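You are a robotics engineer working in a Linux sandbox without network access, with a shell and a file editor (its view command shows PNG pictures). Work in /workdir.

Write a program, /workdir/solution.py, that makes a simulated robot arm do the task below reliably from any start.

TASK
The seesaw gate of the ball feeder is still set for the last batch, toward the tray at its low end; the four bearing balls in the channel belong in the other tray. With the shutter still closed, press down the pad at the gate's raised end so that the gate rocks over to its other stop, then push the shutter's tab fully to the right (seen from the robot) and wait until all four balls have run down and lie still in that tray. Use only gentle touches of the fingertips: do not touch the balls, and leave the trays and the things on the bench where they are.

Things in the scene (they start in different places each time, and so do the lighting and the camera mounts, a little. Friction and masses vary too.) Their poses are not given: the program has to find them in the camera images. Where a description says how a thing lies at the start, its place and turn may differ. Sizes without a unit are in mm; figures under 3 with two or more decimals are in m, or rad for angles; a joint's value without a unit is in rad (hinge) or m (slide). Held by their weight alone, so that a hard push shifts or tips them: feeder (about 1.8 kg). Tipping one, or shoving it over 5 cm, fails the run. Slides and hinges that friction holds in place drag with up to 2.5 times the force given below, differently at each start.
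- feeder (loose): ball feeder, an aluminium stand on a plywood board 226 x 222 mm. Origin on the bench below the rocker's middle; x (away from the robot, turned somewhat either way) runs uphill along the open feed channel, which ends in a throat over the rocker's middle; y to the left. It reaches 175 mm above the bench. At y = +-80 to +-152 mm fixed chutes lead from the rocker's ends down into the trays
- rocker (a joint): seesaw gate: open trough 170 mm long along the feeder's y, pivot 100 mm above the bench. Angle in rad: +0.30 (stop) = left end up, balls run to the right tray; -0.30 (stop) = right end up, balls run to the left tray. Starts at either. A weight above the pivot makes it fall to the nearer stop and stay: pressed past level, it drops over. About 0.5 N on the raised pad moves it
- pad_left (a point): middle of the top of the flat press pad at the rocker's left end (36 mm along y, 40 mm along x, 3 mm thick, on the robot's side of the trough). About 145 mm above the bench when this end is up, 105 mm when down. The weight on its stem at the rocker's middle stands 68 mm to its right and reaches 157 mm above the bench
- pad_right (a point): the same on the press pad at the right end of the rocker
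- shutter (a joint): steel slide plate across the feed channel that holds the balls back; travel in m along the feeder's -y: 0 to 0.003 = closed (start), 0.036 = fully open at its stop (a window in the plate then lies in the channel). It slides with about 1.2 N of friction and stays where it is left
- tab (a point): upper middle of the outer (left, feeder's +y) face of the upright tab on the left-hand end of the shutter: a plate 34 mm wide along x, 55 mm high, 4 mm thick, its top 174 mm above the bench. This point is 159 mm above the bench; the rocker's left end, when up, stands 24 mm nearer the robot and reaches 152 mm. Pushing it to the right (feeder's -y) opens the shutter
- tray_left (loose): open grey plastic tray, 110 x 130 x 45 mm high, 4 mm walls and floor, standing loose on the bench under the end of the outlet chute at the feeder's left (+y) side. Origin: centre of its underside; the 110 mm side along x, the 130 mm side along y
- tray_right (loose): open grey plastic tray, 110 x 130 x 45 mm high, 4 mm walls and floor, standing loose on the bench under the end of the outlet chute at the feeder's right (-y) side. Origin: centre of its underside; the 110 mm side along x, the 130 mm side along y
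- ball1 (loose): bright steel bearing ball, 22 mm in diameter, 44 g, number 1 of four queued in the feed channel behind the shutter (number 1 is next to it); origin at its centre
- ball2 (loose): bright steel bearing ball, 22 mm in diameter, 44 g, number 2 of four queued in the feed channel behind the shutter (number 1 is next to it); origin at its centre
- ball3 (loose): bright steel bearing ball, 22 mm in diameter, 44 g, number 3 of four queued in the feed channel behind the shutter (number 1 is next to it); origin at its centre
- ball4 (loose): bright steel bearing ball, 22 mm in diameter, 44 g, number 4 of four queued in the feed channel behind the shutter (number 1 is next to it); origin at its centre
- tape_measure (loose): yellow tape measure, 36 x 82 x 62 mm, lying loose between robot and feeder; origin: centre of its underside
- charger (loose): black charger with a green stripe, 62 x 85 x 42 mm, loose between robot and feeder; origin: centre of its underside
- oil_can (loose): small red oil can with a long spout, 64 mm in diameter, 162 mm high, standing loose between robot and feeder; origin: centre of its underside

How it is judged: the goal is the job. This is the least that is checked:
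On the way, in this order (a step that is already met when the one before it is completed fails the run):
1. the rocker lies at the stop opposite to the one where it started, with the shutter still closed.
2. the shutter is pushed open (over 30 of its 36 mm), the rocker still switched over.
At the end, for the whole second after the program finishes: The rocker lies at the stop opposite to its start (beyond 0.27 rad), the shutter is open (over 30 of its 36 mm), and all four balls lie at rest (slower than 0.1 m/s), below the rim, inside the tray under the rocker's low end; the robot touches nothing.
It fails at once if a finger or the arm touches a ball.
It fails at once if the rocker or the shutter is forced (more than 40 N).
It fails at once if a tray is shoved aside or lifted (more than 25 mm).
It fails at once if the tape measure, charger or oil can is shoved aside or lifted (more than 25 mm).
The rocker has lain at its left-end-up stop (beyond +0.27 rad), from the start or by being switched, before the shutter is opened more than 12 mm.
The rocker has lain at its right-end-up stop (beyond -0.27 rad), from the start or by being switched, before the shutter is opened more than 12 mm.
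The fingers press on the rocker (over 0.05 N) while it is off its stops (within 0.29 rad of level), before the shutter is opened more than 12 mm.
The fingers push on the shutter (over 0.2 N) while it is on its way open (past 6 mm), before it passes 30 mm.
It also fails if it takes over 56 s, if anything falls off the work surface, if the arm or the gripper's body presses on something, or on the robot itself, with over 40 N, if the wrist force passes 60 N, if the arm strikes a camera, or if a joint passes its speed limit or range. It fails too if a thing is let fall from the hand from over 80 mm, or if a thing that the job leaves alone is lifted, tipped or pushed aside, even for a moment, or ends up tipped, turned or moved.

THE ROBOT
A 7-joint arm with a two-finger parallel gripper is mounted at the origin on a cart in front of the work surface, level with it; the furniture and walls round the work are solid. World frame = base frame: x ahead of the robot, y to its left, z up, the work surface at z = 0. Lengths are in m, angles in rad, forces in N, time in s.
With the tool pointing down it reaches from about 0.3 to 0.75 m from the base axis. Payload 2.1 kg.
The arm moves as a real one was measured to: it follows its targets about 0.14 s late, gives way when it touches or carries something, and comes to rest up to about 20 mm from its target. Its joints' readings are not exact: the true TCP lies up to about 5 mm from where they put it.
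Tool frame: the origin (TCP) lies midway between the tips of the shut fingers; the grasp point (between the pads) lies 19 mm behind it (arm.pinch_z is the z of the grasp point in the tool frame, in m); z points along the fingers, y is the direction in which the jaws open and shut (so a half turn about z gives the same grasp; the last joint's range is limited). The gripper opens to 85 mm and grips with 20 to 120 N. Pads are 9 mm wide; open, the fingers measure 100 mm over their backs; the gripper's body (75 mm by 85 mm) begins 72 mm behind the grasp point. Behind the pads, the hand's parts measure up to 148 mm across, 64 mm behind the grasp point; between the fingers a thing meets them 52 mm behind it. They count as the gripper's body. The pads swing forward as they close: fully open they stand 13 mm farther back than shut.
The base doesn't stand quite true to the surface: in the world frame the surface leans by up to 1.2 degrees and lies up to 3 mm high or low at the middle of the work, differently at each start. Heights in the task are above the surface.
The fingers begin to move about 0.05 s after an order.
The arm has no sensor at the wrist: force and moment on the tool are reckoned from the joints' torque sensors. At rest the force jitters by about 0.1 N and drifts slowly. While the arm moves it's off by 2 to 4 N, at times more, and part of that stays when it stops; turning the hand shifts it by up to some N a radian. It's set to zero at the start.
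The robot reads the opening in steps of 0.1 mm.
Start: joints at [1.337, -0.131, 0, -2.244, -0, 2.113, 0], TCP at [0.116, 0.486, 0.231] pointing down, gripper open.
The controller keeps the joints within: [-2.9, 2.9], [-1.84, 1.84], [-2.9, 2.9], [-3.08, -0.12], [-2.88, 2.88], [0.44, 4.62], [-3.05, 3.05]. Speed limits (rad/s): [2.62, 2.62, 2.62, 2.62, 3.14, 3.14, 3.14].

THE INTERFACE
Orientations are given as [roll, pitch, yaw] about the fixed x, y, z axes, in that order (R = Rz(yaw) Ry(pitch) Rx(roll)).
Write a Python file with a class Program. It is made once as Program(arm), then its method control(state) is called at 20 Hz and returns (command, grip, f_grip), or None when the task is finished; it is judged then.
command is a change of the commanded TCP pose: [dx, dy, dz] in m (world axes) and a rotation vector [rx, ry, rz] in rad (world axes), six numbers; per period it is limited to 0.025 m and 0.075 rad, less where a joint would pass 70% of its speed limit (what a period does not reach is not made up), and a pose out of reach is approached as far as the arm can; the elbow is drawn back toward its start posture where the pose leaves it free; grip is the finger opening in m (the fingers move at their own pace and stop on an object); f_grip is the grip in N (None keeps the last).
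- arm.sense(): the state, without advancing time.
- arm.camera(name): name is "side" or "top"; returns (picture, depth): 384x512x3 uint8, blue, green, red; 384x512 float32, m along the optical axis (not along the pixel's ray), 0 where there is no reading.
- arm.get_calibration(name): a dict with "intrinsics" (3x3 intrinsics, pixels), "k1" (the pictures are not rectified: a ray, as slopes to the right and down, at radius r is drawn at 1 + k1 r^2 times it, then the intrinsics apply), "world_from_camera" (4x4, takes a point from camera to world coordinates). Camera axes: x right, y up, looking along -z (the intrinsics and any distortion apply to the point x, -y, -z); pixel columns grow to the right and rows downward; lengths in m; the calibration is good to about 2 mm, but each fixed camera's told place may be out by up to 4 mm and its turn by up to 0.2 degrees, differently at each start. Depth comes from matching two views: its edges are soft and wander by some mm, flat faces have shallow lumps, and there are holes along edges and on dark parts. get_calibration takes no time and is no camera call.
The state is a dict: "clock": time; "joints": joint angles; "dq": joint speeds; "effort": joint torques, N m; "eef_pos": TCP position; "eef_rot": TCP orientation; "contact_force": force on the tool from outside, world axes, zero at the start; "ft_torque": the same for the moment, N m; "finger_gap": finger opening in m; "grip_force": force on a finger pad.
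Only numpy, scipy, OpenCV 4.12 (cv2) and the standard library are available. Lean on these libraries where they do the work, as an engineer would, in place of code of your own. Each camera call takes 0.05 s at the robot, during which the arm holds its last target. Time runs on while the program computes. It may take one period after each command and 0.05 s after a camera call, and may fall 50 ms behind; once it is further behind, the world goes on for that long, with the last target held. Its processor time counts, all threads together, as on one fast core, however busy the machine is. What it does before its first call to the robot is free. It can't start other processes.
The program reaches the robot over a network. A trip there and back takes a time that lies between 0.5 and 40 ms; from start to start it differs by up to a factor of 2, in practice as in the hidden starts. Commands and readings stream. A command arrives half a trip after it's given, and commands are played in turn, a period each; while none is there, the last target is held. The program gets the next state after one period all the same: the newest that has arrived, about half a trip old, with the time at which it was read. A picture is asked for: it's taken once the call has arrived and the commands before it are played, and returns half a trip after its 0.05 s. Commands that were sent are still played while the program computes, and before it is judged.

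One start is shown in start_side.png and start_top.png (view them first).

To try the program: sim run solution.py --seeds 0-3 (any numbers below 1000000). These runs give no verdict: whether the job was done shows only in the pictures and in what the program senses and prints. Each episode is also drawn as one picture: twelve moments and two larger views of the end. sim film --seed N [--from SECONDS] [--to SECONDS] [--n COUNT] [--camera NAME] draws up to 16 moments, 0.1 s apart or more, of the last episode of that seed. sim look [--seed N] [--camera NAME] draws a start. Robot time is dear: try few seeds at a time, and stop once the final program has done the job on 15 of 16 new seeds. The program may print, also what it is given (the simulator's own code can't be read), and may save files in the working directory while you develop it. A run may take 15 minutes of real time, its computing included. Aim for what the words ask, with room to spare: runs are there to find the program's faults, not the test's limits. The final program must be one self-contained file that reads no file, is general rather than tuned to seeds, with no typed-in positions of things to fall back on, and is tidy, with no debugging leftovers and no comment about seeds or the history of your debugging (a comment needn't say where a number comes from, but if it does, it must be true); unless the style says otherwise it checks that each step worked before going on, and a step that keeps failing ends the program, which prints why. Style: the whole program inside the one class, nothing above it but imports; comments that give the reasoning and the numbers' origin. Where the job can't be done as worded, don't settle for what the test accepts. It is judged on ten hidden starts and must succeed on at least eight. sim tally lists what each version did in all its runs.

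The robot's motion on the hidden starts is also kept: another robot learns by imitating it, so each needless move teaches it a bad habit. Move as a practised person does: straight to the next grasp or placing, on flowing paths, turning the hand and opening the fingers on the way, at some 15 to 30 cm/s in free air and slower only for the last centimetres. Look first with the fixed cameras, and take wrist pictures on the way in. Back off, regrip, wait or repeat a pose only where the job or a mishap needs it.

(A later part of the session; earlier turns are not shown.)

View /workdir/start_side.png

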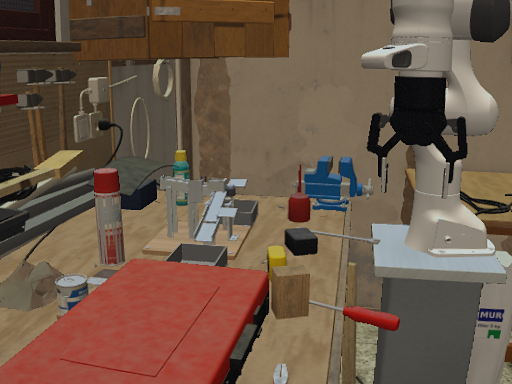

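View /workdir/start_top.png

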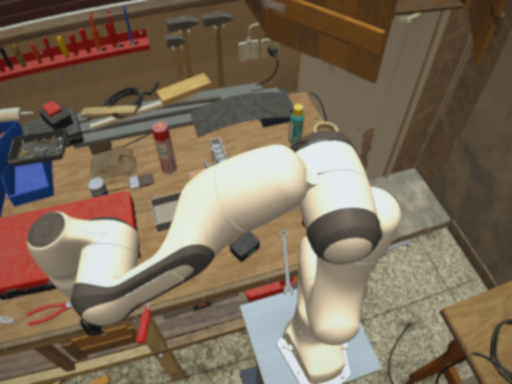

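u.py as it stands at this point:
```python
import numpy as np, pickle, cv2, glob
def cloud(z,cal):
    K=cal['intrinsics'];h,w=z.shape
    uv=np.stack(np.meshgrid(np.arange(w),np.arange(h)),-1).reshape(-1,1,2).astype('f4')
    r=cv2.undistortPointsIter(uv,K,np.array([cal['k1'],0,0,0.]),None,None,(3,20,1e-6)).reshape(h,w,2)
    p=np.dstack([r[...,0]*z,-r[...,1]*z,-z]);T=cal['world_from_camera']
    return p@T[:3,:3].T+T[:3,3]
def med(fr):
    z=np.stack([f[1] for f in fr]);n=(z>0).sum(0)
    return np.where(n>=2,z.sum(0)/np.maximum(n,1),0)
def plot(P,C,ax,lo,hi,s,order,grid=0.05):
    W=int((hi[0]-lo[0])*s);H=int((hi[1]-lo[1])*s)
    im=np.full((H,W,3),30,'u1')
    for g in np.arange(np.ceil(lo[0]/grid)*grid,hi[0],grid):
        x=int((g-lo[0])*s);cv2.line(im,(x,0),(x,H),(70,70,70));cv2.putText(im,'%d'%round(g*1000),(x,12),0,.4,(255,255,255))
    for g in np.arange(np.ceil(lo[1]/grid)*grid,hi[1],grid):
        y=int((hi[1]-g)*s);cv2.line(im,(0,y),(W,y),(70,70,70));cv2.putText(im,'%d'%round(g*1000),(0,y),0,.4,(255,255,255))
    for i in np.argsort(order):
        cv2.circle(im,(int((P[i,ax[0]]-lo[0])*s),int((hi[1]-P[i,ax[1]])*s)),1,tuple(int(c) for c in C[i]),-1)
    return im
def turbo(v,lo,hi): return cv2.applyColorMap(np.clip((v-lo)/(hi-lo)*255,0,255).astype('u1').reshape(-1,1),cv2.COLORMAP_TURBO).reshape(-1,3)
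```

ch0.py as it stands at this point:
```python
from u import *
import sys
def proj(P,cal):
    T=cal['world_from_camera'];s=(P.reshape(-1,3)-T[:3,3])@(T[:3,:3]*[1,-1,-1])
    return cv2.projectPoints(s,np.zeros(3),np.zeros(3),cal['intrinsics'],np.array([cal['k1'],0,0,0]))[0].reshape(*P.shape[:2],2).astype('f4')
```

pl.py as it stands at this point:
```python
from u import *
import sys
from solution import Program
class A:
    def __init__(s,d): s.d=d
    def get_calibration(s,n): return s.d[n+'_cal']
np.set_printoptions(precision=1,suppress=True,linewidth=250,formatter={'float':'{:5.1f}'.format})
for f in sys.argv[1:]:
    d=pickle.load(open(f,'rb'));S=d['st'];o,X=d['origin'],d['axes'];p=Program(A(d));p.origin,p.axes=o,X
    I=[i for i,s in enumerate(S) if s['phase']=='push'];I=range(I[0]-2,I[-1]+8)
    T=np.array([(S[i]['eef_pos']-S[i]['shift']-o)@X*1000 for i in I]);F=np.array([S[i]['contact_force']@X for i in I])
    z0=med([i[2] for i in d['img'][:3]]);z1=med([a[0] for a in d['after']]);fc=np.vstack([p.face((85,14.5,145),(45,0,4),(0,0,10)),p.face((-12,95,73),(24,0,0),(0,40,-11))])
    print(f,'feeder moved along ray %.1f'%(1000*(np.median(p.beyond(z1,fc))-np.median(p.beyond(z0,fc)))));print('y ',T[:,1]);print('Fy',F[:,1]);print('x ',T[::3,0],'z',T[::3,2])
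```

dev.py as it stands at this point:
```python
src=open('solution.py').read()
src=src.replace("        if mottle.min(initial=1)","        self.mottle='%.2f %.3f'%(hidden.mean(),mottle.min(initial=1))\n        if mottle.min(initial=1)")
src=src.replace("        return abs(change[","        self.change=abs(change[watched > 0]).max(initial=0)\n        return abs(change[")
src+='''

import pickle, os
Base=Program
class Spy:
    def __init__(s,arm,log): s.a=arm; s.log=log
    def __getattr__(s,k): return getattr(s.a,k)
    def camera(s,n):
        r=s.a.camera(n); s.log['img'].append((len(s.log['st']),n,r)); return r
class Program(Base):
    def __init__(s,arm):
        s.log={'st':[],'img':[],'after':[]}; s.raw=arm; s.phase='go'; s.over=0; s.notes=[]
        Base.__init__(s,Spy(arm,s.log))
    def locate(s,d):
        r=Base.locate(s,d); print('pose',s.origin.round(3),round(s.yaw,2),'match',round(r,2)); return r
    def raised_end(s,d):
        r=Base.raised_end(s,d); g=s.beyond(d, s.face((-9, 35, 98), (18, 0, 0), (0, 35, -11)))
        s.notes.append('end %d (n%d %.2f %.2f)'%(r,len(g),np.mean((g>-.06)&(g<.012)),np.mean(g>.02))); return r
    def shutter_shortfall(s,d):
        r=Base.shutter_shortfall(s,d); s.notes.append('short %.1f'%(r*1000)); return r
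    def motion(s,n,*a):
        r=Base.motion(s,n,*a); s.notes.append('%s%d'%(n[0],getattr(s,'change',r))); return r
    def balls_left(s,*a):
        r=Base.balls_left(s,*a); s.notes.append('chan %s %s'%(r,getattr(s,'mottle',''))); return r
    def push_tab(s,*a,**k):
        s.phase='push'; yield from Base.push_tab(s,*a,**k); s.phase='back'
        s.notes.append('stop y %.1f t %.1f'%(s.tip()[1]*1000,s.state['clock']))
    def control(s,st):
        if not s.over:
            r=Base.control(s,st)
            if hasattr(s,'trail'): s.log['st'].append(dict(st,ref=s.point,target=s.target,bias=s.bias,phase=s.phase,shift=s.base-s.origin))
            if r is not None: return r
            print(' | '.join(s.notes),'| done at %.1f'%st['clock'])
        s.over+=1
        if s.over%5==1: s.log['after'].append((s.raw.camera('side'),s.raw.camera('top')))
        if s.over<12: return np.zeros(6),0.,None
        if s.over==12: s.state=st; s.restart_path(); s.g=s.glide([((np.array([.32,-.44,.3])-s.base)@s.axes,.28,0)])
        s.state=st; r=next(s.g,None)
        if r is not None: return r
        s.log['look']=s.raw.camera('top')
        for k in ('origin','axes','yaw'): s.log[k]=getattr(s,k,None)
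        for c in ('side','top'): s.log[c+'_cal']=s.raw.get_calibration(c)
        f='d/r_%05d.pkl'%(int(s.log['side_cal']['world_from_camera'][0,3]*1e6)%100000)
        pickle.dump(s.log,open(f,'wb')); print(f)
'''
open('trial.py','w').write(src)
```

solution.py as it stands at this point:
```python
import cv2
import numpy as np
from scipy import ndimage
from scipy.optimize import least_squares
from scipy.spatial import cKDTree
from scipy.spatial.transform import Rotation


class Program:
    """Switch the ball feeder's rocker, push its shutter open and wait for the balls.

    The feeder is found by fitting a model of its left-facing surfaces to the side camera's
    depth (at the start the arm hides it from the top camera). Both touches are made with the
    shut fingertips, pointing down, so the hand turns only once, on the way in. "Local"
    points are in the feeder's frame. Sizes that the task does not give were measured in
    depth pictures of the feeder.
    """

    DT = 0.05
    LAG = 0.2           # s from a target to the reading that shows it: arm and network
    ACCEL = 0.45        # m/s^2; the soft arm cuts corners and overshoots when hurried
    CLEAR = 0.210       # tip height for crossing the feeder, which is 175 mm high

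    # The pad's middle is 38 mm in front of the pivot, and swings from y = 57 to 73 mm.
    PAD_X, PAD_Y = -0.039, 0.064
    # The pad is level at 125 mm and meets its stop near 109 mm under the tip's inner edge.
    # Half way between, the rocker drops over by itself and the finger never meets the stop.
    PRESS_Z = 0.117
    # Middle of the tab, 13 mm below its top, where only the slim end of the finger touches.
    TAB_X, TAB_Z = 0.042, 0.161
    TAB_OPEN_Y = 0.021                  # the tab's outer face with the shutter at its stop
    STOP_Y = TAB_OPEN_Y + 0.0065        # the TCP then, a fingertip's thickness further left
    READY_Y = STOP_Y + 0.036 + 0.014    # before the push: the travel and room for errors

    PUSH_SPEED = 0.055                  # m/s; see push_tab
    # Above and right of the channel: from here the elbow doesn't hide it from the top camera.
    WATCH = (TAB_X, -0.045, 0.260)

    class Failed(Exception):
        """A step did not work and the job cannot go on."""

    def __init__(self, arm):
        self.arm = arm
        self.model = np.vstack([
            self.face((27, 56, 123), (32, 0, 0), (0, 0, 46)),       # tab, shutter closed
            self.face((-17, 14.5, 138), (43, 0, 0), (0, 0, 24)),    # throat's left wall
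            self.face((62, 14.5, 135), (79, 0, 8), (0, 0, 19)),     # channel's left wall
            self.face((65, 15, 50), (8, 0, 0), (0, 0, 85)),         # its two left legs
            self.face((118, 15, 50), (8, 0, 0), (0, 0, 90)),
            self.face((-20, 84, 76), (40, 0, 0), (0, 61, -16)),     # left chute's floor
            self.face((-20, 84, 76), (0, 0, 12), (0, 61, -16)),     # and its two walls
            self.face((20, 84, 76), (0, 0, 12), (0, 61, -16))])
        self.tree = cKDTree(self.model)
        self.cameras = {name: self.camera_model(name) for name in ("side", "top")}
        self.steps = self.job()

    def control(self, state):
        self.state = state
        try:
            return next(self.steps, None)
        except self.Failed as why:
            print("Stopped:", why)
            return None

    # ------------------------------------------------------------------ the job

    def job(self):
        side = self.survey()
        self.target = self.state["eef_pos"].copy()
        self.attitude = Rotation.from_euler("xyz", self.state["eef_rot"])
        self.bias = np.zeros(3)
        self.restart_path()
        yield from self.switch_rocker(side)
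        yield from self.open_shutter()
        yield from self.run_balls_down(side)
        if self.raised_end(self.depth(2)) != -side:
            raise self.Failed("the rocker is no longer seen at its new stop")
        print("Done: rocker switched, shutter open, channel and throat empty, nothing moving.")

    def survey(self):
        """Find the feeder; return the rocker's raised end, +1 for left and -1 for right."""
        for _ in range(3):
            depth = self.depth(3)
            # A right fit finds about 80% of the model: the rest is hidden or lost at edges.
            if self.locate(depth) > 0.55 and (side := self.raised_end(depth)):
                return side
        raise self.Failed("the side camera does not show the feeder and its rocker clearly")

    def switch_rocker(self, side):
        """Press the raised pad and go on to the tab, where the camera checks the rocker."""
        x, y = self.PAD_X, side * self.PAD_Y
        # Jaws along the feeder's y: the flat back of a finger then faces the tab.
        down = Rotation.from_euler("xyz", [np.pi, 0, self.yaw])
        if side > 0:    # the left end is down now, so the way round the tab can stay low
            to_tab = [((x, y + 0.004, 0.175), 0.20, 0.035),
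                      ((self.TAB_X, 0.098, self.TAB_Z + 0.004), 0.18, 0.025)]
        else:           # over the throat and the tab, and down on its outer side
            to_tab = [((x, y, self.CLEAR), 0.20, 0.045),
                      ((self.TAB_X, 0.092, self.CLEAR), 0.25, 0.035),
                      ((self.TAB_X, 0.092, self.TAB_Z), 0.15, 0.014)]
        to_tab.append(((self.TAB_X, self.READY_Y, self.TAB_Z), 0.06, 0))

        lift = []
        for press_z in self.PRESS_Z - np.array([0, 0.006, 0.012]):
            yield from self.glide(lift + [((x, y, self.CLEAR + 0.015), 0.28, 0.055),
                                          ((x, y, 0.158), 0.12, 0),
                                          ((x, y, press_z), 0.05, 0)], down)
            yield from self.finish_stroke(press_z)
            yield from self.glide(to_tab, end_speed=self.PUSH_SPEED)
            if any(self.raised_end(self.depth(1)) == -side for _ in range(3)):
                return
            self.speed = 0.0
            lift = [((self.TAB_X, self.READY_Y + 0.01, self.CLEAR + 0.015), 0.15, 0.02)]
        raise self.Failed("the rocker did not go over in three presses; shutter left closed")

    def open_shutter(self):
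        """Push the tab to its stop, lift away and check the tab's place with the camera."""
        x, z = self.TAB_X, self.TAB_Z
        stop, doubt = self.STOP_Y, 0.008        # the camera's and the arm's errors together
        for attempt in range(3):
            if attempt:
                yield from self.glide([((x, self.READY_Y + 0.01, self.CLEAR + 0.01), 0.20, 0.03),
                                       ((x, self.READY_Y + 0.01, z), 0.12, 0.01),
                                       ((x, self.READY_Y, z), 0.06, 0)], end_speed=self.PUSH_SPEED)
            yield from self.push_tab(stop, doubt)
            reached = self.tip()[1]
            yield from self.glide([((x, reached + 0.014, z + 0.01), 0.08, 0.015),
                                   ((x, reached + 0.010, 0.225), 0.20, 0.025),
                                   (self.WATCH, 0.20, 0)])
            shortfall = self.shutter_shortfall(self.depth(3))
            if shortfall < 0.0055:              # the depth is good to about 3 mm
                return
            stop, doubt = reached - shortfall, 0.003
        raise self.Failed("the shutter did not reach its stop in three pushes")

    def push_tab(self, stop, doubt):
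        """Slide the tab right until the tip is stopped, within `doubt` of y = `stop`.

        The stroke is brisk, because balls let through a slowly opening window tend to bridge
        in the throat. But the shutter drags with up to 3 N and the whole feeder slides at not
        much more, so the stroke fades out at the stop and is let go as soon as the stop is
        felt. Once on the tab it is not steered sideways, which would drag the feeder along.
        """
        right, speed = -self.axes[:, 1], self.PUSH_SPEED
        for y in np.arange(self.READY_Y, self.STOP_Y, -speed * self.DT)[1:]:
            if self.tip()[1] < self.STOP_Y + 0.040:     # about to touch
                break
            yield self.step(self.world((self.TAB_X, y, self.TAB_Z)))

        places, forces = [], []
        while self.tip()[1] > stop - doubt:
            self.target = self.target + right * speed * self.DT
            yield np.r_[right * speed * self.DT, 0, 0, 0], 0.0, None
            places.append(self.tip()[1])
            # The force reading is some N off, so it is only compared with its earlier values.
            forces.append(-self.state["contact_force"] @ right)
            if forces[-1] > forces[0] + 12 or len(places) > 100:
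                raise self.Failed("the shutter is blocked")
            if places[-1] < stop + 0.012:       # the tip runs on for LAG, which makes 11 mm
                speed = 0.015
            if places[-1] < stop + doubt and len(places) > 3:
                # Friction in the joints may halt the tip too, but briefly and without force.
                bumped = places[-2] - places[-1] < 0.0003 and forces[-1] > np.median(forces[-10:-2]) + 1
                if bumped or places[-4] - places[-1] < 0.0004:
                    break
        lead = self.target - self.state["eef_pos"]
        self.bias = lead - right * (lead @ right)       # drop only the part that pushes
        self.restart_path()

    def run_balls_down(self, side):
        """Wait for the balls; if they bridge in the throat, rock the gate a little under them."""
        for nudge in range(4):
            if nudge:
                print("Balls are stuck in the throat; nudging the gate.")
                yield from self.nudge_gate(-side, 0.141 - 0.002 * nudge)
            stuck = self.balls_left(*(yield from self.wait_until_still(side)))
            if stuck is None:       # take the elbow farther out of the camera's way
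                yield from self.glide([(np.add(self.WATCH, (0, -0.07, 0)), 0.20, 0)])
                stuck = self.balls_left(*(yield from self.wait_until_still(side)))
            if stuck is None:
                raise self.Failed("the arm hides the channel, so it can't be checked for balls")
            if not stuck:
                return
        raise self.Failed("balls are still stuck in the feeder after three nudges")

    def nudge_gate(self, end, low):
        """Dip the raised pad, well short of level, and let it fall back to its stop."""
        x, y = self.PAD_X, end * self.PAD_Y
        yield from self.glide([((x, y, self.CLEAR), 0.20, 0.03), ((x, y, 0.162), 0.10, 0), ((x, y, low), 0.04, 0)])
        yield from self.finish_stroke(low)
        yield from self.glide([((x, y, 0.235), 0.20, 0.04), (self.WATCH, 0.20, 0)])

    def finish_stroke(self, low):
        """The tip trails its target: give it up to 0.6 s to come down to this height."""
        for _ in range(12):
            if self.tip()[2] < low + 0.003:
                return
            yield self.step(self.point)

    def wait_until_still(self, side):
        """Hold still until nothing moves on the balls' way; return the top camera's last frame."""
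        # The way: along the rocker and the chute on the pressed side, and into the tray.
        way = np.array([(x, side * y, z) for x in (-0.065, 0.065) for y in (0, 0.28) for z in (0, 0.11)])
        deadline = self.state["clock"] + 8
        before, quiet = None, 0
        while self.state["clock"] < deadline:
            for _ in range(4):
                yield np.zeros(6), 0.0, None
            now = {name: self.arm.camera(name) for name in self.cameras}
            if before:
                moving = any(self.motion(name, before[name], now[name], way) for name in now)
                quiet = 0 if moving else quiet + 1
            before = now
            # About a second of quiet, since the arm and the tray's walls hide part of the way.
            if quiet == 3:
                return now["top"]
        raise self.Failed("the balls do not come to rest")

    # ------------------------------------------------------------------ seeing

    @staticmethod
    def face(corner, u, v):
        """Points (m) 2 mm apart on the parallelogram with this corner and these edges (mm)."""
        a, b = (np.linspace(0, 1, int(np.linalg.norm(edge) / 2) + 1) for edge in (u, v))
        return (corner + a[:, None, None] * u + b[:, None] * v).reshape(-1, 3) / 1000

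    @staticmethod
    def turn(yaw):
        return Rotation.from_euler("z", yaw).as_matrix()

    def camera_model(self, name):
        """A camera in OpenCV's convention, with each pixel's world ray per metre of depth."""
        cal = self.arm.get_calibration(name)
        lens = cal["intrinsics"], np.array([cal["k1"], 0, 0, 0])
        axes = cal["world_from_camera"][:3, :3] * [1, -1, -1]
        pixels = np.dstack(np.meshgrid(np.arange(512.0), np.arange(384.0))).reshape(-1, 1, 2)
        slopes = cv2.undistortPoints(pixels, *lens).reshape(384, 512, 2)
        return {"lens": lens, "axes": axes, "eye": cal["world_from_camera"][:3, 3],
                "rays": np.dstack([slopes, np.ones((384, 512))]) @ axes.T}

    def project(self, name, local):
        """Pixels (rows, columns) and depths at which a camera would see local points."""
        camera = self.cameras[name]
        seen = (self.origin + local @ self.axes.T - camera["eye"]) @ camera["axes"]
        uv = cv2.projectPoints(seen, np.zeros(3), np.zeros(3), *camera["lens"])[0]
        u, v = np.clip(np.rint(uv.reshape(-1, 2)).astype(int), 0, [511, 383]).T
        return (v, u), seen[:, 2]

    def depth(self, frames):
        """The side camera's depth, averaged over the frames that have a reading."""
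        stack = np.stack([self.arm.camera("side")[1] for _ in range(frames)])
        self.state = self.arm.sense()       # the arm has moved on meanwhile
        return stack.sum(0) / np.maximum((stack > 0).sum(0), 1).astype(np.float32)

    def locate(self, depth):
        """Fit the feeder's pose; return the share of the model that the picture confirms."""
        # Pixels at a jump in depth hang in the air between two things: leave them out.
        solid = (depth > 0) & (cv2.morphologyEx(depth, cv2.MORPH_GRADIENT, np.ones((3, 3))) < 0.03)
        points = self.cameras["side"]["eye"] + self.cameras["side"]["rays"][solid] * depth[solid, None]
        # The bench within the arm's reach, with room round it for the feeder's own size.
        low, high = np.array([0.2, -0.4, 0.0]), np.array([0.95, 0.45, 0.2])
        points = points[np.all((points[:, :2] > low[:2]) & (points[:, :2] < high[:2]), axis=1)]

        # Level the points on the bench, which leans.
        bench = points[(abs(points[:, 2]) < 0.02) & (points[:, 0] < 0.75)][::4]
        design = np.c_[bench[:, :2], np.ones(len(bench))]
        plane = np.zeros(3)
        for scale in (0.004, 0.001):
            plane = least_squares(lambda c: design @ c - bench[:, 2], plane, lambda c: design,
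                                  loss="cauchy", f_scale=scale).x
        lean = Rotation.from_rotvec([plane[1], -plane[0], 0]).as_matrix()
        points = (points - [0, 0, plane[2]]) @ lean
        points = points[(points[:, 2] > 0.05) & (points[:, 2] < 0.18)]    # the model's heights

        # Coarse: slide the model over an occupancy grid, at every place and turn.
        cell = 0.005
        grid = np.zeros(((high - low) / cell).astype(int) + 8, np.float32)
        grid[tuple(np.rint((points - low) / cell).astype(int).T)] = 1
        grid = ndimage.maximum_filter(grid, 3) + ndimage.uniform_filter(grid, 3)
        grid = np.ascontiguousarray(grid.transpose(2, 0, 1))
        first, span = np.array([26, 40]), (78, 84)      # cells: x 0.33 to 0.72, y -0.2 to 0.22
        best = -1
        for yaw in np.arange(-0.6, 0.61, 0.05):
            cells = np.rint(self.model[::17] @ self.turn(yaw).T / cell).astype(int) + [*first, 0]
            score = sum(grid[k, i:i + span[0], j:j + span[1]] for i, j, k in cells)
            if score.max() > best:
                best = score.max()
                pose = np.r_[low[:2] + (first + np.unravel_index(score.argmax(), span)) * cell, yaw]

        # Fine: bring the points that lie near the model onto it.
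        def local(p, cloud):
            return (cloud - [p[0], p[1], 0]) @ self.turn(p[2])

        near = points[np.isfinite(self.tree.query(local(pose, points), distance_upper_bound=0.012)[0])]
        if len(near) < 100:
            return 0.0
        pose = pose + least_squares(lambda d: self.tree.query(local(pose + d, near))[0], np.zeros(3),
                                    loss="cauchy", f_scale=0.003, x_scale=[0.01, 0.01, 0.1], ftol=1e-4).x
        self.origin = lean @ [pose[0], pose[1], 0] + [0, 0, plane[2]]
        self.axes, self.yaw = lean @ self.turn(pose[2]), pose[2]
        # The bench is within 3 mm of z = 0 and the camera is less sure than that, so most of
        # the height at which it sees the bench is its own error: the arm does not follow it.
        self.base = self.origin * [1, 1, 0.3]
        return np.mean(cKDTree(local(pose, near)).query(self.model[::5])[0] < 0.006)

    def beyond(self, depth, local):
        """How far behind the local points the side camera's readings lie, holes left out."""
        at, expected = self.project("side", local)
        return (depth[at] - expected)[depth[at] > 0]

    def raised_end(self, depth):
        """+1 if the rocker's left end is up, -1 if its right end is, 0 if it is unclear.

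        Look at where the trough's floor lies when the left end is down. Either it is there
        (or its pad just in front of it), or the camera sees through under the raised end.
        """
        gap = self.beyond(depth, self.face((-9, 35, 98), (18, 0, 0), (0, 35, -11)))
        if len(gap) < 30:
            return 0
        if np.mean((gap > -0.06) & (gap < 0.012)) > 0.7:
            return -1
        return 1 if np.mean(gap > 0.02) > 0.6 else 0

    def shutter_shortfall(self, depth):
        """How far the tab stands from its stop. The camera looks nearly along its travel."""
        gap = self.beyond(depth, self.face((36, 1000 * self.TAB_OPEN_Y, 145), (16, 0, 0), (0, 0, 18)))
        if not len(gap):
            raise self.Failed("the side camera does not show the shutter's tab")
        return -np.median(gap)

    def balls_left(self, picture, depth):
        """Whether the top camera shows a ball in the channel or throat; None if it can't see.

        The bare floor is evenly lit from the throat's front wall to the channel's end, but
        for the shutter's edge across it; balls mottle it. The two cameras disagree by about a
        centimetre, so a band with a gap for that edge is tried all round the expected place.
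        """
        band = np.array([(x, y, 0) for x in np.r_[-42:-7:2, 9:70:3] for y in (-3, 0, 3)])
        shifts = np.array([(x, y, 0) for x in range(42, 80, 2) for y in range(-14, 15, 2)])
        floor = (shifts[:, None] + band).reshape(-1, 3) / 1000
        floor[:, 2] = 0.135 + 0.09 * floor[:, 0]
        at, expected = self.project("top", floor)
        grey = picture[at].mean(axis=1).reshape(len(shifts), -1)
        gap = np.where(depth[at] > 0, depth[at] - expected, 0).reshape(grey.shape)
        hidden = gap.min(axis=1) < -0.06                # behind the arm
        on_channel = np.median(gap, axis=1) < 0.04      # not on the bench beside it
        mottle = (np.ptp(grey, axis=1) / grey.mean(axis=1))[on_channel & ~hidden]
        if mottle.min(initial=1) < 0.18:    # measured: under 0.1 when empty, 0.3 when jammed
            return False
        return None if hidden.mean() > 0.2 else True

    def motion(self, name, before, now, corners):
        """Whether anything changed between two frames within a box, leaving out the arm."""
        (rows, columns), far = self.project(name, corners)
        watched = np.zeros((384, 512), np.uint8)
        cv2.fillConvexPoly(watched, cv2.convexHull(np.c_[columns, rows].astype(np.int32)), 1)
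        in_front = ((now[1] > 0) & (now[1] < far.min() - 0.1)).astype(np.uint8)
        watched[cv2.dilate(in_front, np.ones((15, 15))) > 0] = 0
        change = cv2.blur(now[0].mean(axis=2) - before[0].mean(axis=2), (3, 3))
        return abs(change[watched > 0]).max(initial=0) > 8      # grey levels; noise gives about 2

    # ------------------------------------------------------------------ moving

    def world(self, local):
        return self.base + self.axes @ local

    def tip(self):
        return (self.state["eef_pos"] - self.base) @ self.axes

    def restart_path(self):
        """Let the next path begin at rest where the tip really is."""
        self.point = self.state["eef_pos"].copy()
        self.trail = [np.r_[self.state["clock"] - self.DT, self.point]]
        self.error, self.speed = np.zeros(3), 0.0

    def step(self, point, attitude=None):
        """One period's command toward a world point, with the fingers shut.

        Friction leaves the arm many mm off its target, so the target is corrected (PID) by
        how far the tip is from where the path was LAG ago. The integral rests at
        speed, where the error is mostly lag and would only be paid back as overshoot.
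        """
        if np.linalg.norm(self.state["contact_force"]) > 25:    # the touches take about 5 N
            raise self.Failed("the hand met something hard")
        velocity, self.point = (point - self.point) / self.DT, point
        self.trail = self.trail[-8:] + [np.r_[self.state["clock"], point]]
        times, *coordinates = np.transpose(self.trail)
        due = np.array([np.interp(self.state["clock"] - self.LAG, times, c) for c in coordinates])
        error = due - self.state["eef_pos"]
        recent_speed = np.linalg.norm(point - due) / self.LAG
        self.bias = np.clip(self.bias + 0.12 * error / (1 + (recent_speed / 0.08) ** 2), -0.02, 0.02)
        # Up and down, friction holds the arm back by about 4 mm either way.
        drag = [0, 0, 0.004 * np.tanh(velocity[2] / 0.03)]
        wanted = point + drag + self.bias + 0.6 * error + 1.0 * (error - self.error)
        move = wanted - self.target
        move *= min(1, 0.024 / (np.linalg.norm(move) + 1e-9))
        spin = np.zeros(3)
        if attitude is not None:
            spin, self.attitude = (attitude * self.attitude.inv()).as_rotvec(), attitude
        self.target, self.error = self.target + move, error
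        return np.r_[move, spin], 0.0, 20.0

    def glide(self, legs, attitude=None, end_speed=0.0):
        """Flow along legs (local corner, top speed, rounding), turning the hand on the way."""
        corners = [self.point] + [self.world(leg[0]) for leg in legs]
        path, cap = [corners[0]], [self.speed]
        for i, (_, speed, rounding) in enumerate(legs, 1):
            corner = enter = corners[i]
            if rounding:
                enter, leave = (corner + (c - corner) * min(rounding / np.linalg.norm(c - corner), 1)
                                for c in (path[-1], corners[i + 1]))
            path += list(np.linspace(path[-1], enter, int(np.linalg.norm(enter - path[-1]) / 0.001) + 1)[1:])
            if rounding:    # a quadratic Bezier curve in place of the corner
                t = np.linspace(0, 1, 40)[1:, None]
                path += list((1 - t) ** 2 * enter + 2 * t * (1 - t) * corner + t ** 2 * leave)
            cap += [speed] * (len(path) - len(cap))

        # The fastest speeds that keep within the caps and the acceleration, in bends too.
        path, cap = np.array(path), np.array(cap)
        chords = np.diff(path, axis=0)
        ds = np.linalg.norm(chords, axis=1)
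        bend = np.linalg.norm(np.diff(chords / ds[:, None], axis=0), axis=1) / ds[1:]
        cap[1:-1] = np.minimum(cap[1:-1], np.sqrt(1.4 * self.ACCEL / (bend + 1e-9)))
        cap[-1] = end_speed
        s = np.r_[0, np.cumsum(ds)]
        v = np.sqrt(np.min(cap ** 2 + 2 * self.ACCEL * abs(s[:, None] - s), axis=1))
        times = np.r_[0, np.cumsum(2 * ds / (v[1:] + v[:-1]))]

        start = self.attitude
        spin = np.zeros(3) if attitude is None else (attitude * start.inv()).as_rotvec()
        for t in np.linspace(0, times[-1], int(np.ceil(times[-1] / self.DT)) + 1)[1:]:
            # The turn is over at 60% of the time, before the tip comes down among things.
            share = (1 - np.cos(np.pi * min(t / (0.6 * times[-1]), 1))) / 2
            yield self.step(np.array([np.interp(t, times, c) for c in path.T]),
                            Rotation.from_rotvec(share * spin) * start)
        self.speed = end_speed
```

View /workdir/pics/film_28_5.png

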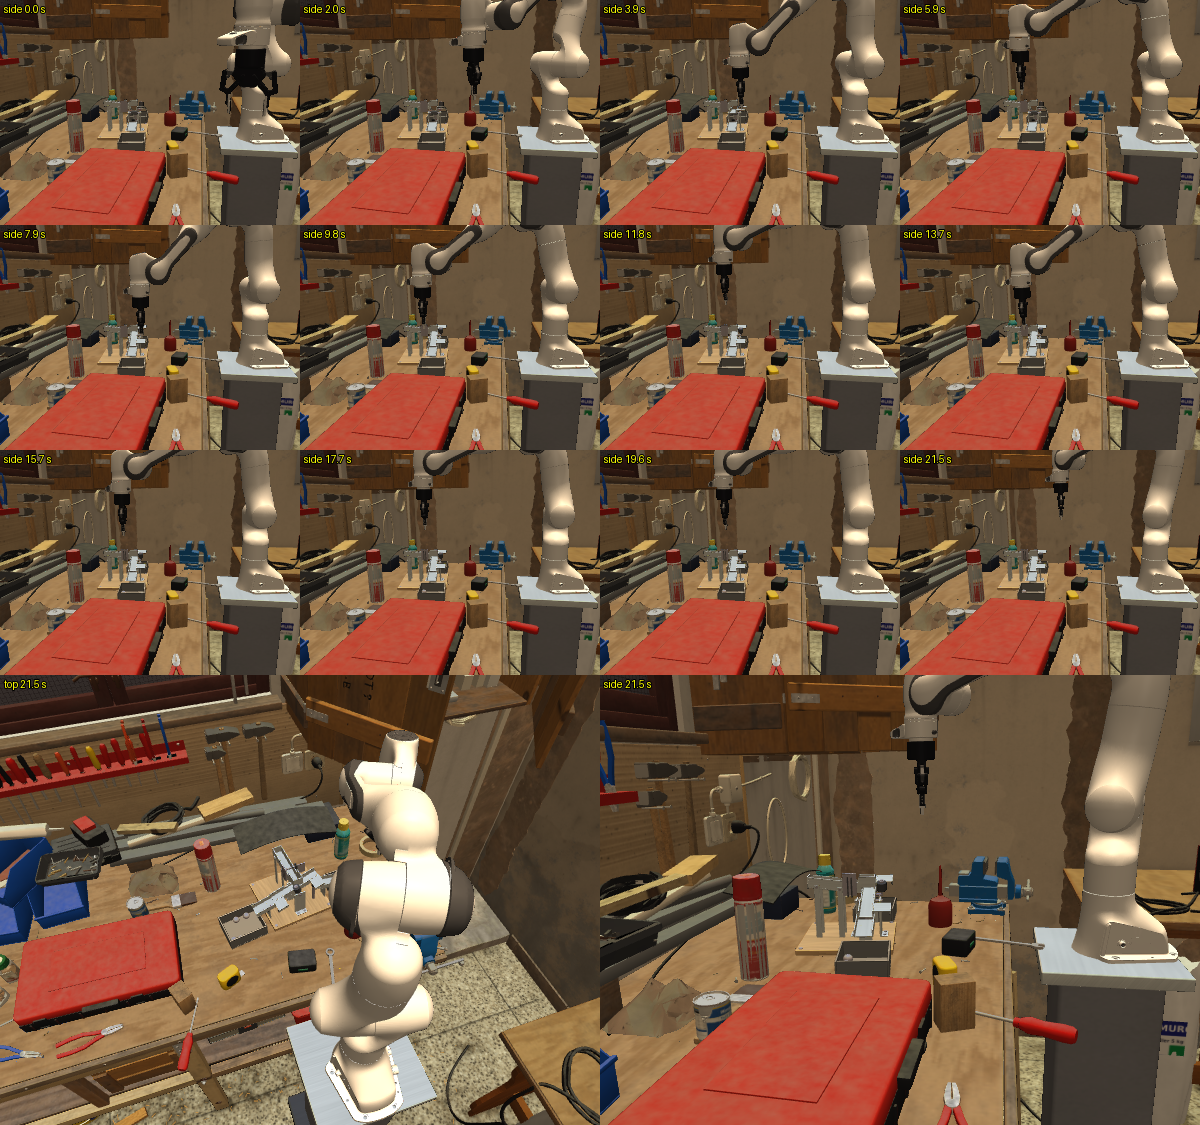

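```bash
cd /workdir; cat > cab.py <<'E'
from u import *
d=pickle.load(open(sorted(glob.glob('d/cap*'))[0],'rb'))
P=np.vstack([cloud(med(d[c]),d[c+'_cal'])[med(d[c])>0] for c in('side','top')])
P=P[(P[:,2]>.25)&(P[:,2]<.9)&(P[:,1]<.3)&(P[:,0]>.2)]
r=pickle.load(open('old/r_40765.pkl','rb'))
Q=np.vstack([cloud(r['after'][-1][k][1],r[c+'_cal'])[r['after'][-1][k][1]>0] for k,c in enumerate(('side','top'))]);Q=Q[(Q[:,2]>.25)&(Q[:,2]<.9)&(Q[:,1]<.3)&(Q[:,0]>.2)]
print(r['st'][-1]['eef_pos'])
cv2.imwrite('a.png',np.hstack([plot(X,turbo(X[:,2],.25,.9),(0,1),(.1,-.7),(1.1,.3),850,-X[:,2],.1) for X in (P,Q)]))
for x in np.arange(.3,.8,.05):
    m=(abs(P[:,0]-x)<.025)&(P[:,1]<-.05)&(P[:,1]>-.6)
    if m.sum()>20: print(round(x,2),np.percentile(P[m,1],99).round(3),np.percentile(P[m,2],1).round(3))
E
python3 cab.py
```

View /workdir/a.png

```text
[ 0.59735827 -0.02109366  0.26058807]
0.45 -0.311 0.464
0.5 -0.281 0.451
0.55 -0.246 0.456
0.6 -0.209 0.456
0.65 -0.173 0.452
0.7 -0.137 0.453
0.75 -0.113 0.455
```

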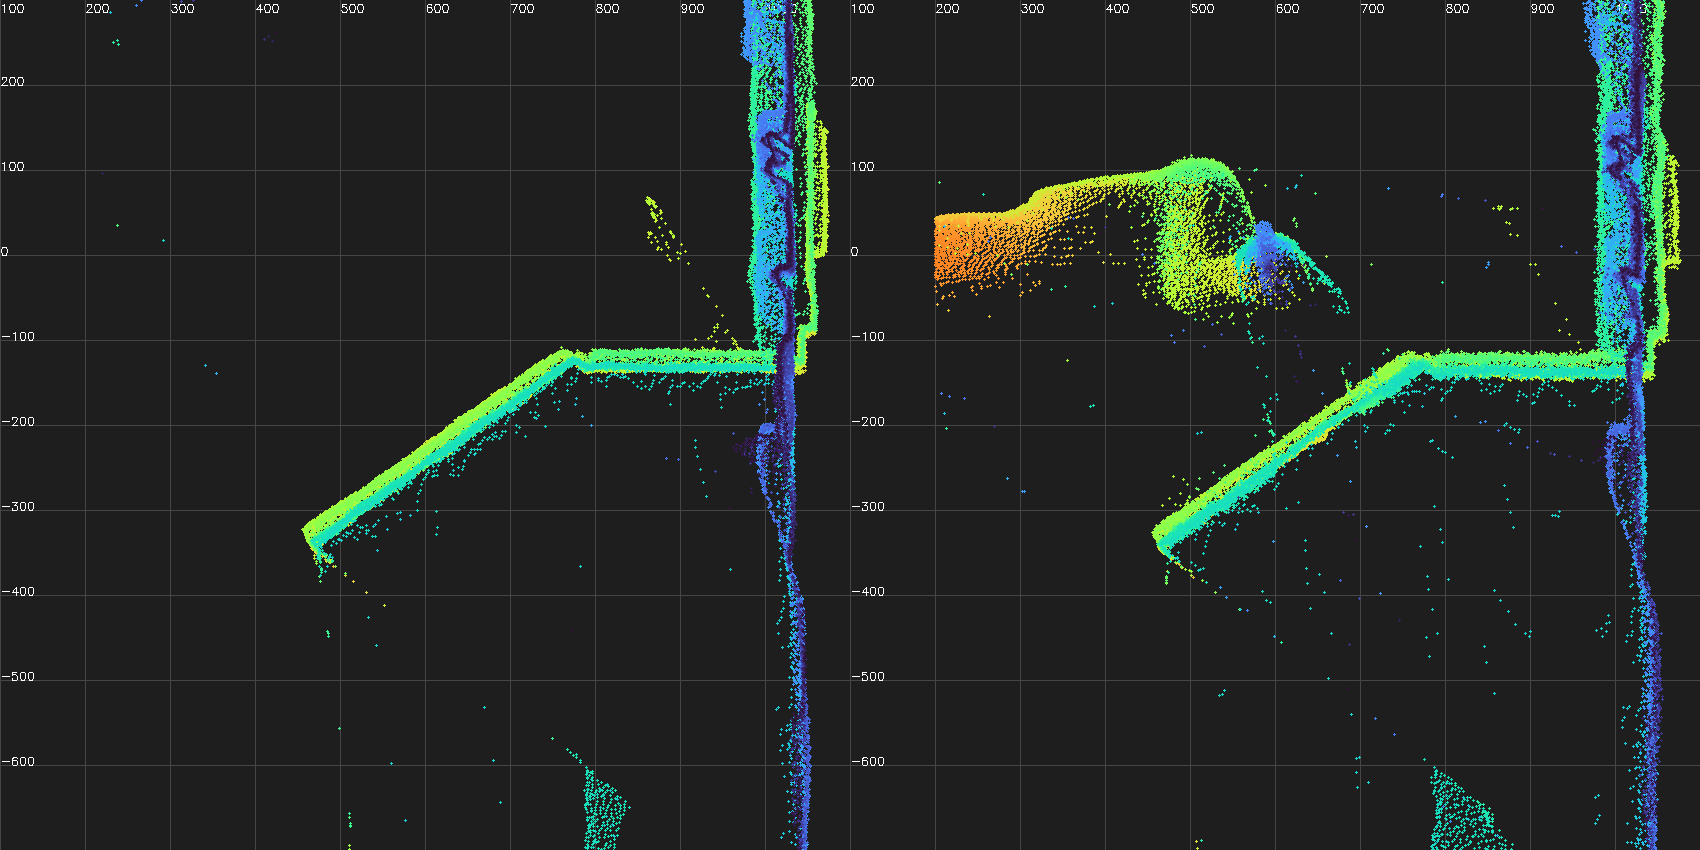

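```bash
cd /workdir; cat > cab2.py <<'E'
from u import *
from scipy.spatial.transform import Rotation as R
from scipy.spatial import cKDTree
def cl(z,cal):
    ok=(z>0)&(cv2.morphologyEx(z.astype('f4'),cv2.MORPH_GRADIENT,np.ones((3,3)))<.025);return cloud(z,cal)[ok]
d=pickle.load(open(sorted(glob.glob('d/cap*'))[0],'rb'))
P=np.vstack([cl(med(d[c]),d[c+'_cal']) for c in('side','top')])
door=P[(P[:,2]>.35)&(P[:,2]<.9)&(P[:,1]<-.05)&(P[:,0]>.4)&(P[:,0]<.9)]
H=[(P-d['state']['eef_pos'])@R.from_euler('z',1.337).as_matrix()]
r=pickle.load(open('old/r_40765.pkl','rb'))
H+=[(cl(r['after'][-1][k][1],r[c+'_cal'])-r['st'][-1]['eef_pos'])@R.from_euler('z',r['yaw']).as_matrix() for k,c in enumerate(('side','top'))]
H=np.vstack(H);H=H[(np.hypot(H[:,0],H[:,1])<.15)&(H[:,2]>0)&(H[:,2]<.45)]
cv2.imwrite('a.png',np.hstack([plot(H,turbo(H[:,2],0,.45),(0,1),(-.16,-.25),(.16,.25),1500,-abs(H[:,2]-.2),.05),plot(H,turbo(H[:,1],-.1,.1),(0,2),(-.16,0),(.16,.5),1500,H[:,1],.05)]))
t=cKDTree(door)
for o in ((.57,-.04,-.27),(.57,-.04,.27),(.55,0,-.2),(.53,-.08,-.27)):
    A=R.from_euler('z',o[2]).as_matrix()
    print(o,[ (n,int(1000*t.query((H+p)@A.T+[o[0],o[1],0])[0].min())) for n,p in (('old',(.042,-.045,.26)),('new',(-.02,-.025,.255)),('hoverR',(-.039,-.064,.215)),('aboveTab',(.042,.035,.225)))])
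E
python3 cab2.py
```

View /workdir/a.png

```text
(0.57, -0.04, -0.27) [('old', 28), ('new', 89), ('hoverR', 87), ('aboveTab', 83)]
(0.57, -0.04, 0.27) [('old', 38), ('new', 77), ('hoverR', 60), ('aboveTab', 117)]
(0.55, 0, -0.2) [('old', 72), ('new', 131), ('hoverR', 124), ('aboveTab', 130)]
(0.53, -0.08, -0.27) [('old', 19), ('new', 79), ('hoverR', 81), ('aboveTab', 76)]
```

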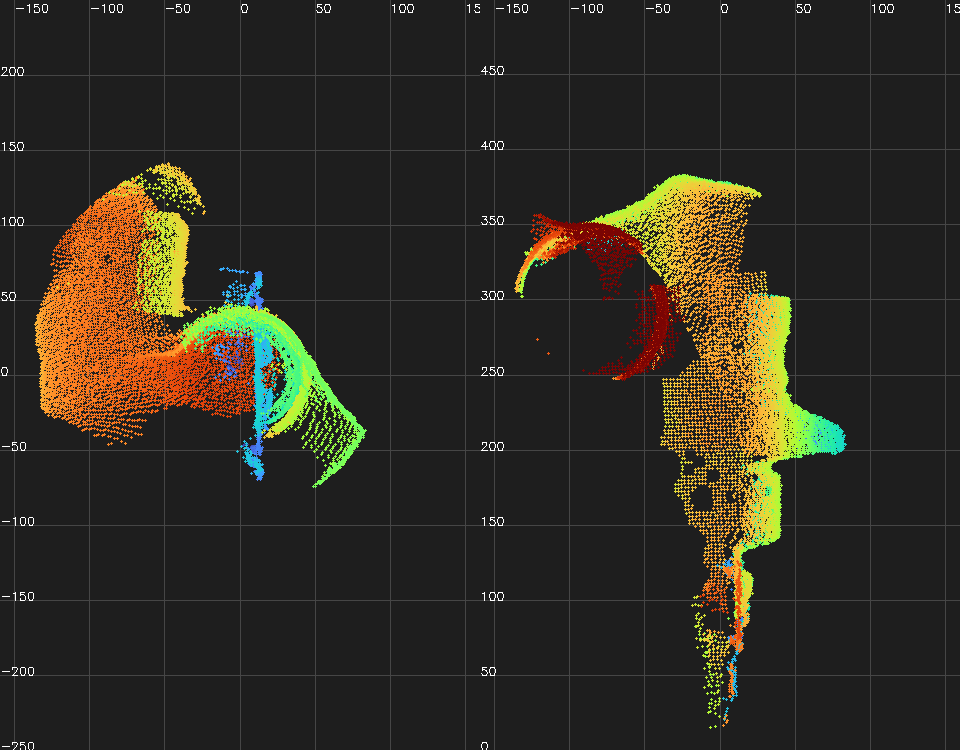

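```bash
cd /workdir; cat > ed6.py <<'E'
s=open('solution.py').read()
def rep(a,b):
    global s
    assert s.count(a)==1,a
    s=s.replace(a,b)
rep('''    # Above and right of the channel: from here the elbow doesn't hide it from the top camera.
    WATCH = (TAB_X, -0.045, 0.260)''','''    # Drawn up, back and a little right, neither hand nor elbow hides the channel from the top
    # camera. Farther right or forward, the wrist would near the wall cabinet's open door.
    WATCH = (-0.010, -0.040, 0.265)''')
rep('''            if stuck is None:       # take the elbow farther out of the camera's way
                yield from self.glide([(np.add(self.WATCH, (0, -0.07, 0)), 0.20, 0)])
                stuck = self.balls_left(*(yield from self.wait_until_still(side)))
''','')
open('solution.py','w').write(s)
s=open('dev.py').read()
rep("s.glide([((np.array([.32,-.44,.3])-s.base)@s.axes,.28,0)])","s.glide([((np.array([.31,-.12,.27])-s.base)@s.axes,.28,0.05),((np.array([.27,-.5,.27])-s.base)@s.axes,.28,0)])")
open('dev.py','w').write(s)
E
python3 ed6.py; python3 dev.py; rm -f d/r_*
sed -e 's/^            if places\[-1\] < stop + 0.012: /            if doubt > .005 and places[-1] < 0.050: break\n&/' trial.py > retry.py
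sed -e 's/^            if places\[-1\] < stop + 0.012: /            if places[-1] < stop + 0.020: speed = 0.011\n&/' -e 's/speed = 0.015/speed = 0.011/' -e 's/len(places) > 100/len(places) > 200/' trial.py > slow.py
sim run retry.py --seeds 4-4; sim run slow.py --seeds 0-1; sim run slow.py --seeds 5-5;  sim run slow.py --seeds 9-9
cat > lk.py <<'E'
from u import *
import sys
from ch0 import proj
rows=[]
for f in sys.argv[1:]:
    d=pickle.load(open(f,'rb'));r=[]
    Y,X=np.meshgrid(np.arange(.33,-.33,-.0008),np.arange(.3,-.1,-.0008));P=d['origin']+np.dstack([X,Y,0*X+.02])@d['axes'].T
    rows.append(np.hstack([cv2.remap(t[0],proj(P,d['top_cal']),None,cv2.INTER_CUBIC)[::1] for t in (d['after'][0][1],d['look'])]))
cv2.imwrite('a.png',cv2.resize(np.vstack(rows),None,fx=.75,fy=.75,interpolation=cv2.INTER_AREA))
E
python3 lk.py d/r_*; python3 pl.py d/r_* | grep moved
```

View /workdir/a.png

```text
seed 4: stopped at 21.65 s: the program stopped with an error, or used up its computing time (21.65 s, 0.09 s of it while the program computed)
  peaks (forces smoothed over 0.04 s; joint_speed as a share of its limit): {'wrist_N': 3.93, 'joint_speed': 0.23}
  printed:
    Traceback (most recent call last):
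      File "/workdir/retry.py", line 481, in control
        pickle.dump(s.log,open(f,'wb')); print(f)
        ~~~~~~~~~~~^^^^^^^^^^^^^^^^^^^^
    OSError: [Errno 27] File too large
    pose [ 0.51  -0.001  0.001] -0.2 match 0.83
    Done: rocker switched, shutter open, channel and throat empty, nothing moving.
    end -1 (n190 1.00 0.00) | end 1 (n107 0.00 0.99) | stop y 49.2 t 7.2 | short 20.9 | stop y 26.9 t 12.2 | short 2.6 | s1 | t0 | s0 | t0 | s1 | t0 | chan False 0.00 0.079 | end 1 (n151 0.00 1.00) | done at 15.3
seed 4 drawn, picture: /workdir/pics/film_30_4.png
1 run
seed 0: stopped at 27.10 s: the program stopped with an error, or used up its computing time (27.1 s, 0.08 s of it while the program computed)
  peaks (forces smoothed over 0.04 s; joint_speed as a share of its limit): {'wrist_N': 3.96, 'joint_speed': 0.24}
  printed:
    Traceback (most recent call last):
      File "/workdir/slow.py", line 481, in control
        pickle.dump(s.log,open(f,'wb')); print(f)
        ~~~~~~~~~~~^^^^^^^^^^^^^^^^^^^^
    OSError: [Errno 27] File too large
    pose [ 0.477  0.021 -0.005] -0.25 match 0.8
    Balls are stuck in the throat; nudging the gate.
    Balls are stuck in the throat; nudging the gate.
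    Done: rocker switched, shutter open, channel and throat empty, nothing moving.
    end -1 (n190 1.00 0.00) | end 1 (n173 0.07 0.88) | stop y 28.5 t 8.1 | short 2.8 | s1 | t0 | s0 | t0 | s1 | t0 | chan True 0.00 0.306 | s1 | t0 | s1 | t0 | s1 | t0 | chan True 0.00 0.296 | s4 | t0 | s1 | t0 | s1 | t1 | chan False 0.00 0.042 | end 1 (n179 0.05 0.93) | done at 21.1
seed 1: ran (18.71 s, 0.2 s of it while the program computed)
  peaks (forces smoothed over 0.04 s; joint_speed as a share of its limit): {'wrist_N': 3.87, 'joint_speed': 0.23}
  printed:
    pose [0.452 0.089 0.001] 0.24 match 0.85
    Done: rocker switched, shutter open, channel and throat empty, nothing moving.
    end -1 (n190 1.00 0.00) | end 1 (n164 0.04 0.95) | stop y 27.2 t 8.2 | short 0.8 | s1 | t0 | s0 | t0 | s1 | t0 | chan False 0.00 0.069 | end 1 (n180 0.00 0.97) | done at 11.3
    d/r_35076.pkl
seed 0 drawn, picture: /workdir/pics/film_32_0.png
seed 1 drawn, picture: /workdir/pics/film_32_1.png
2 run
seed 5: stopped at 22.17 s: the program stopped with an error, or used up its computing time (22.17 s, 0.12 s of it while the program computed)
  peaks (forces smoothed over 0.04 s; joint_speed as a share of its limit): {'wrist_N': 3.18, 'joint_speed': 0.24}
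  printed:
    Traceback (most recent call last):
      File "/workdir/slow.py", line 481, in control
        pickle.dump(s.log,open(f,'wb')); print(f)
        ~~~~~~~~~~~^^^^^^^^^^^^^^^^^^^^
    OSError: [Errno 27] File too large
    pose [ 0.553 -0.003 -0.003] 0.16 match 0.82
    Done: rocker switched, shutter open, channel and throat empty, nothing moving.
    end 1 (n158 0.01 0.96) | end -1 (n190 1.00 0.00) | stop y 34.7 t 6.8 | short 6.0 | stop y 30.3 t 12.2 | short 0.7 | s1 | t0 | s1 | t0 | s1 | t0 | chan False 0.00 0.074 | end -1 (n190 1.00 0.00) | done at 15.4
seed 5 drawn, picture: /workdir/pics/film_33_5.png
1 run
seed 9: ran (19.65 s, 0.08 s of it while the program computed)
  peaks (forces smoothed over 0.04 s; joint_speed as a share of its limit): {'wrist_N': 4.02, 'joint_speed': 0.23}
  printed:
    pose [ 0.562  0.008 -0.008] 0.14 match 0.86
    Done: rocker switched, shutter open, channel and throat empty, nothing moving.
    end -1 (n190 1.00 0.00) | end 1 (n137 0.05 0.92) | stop y 27.3 t 8.5 | short 1.6 | s0 | t0 | s0 | t0 | s0 | t0 | chan False 0.00 0.092 | end 1 (n169 0.02 0.93) | done at 11.6
    d/r_33970.pkl
seed 9 drawn, picture: /workdir/pics/film_34_9.png
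1 run
Traceback (most recent call last):
  File "/workdir/lk.py", line 6, in <module>
    d=pickle.load(open(f,'rb'));r=[]
_pickle.UnpicklingError: pickle data was truncated
Traceback (most recent call last):
  File "/workdir/pl.py", line 9, in <module>
    d=pickle.load(open(f,'rb'));S=d['st'];o,X=d['origin'],d['axes'];p=Program(A(d));p.origin,p.axes=o,X
_pickle.UnpicklingError: pickle data was truncated
```

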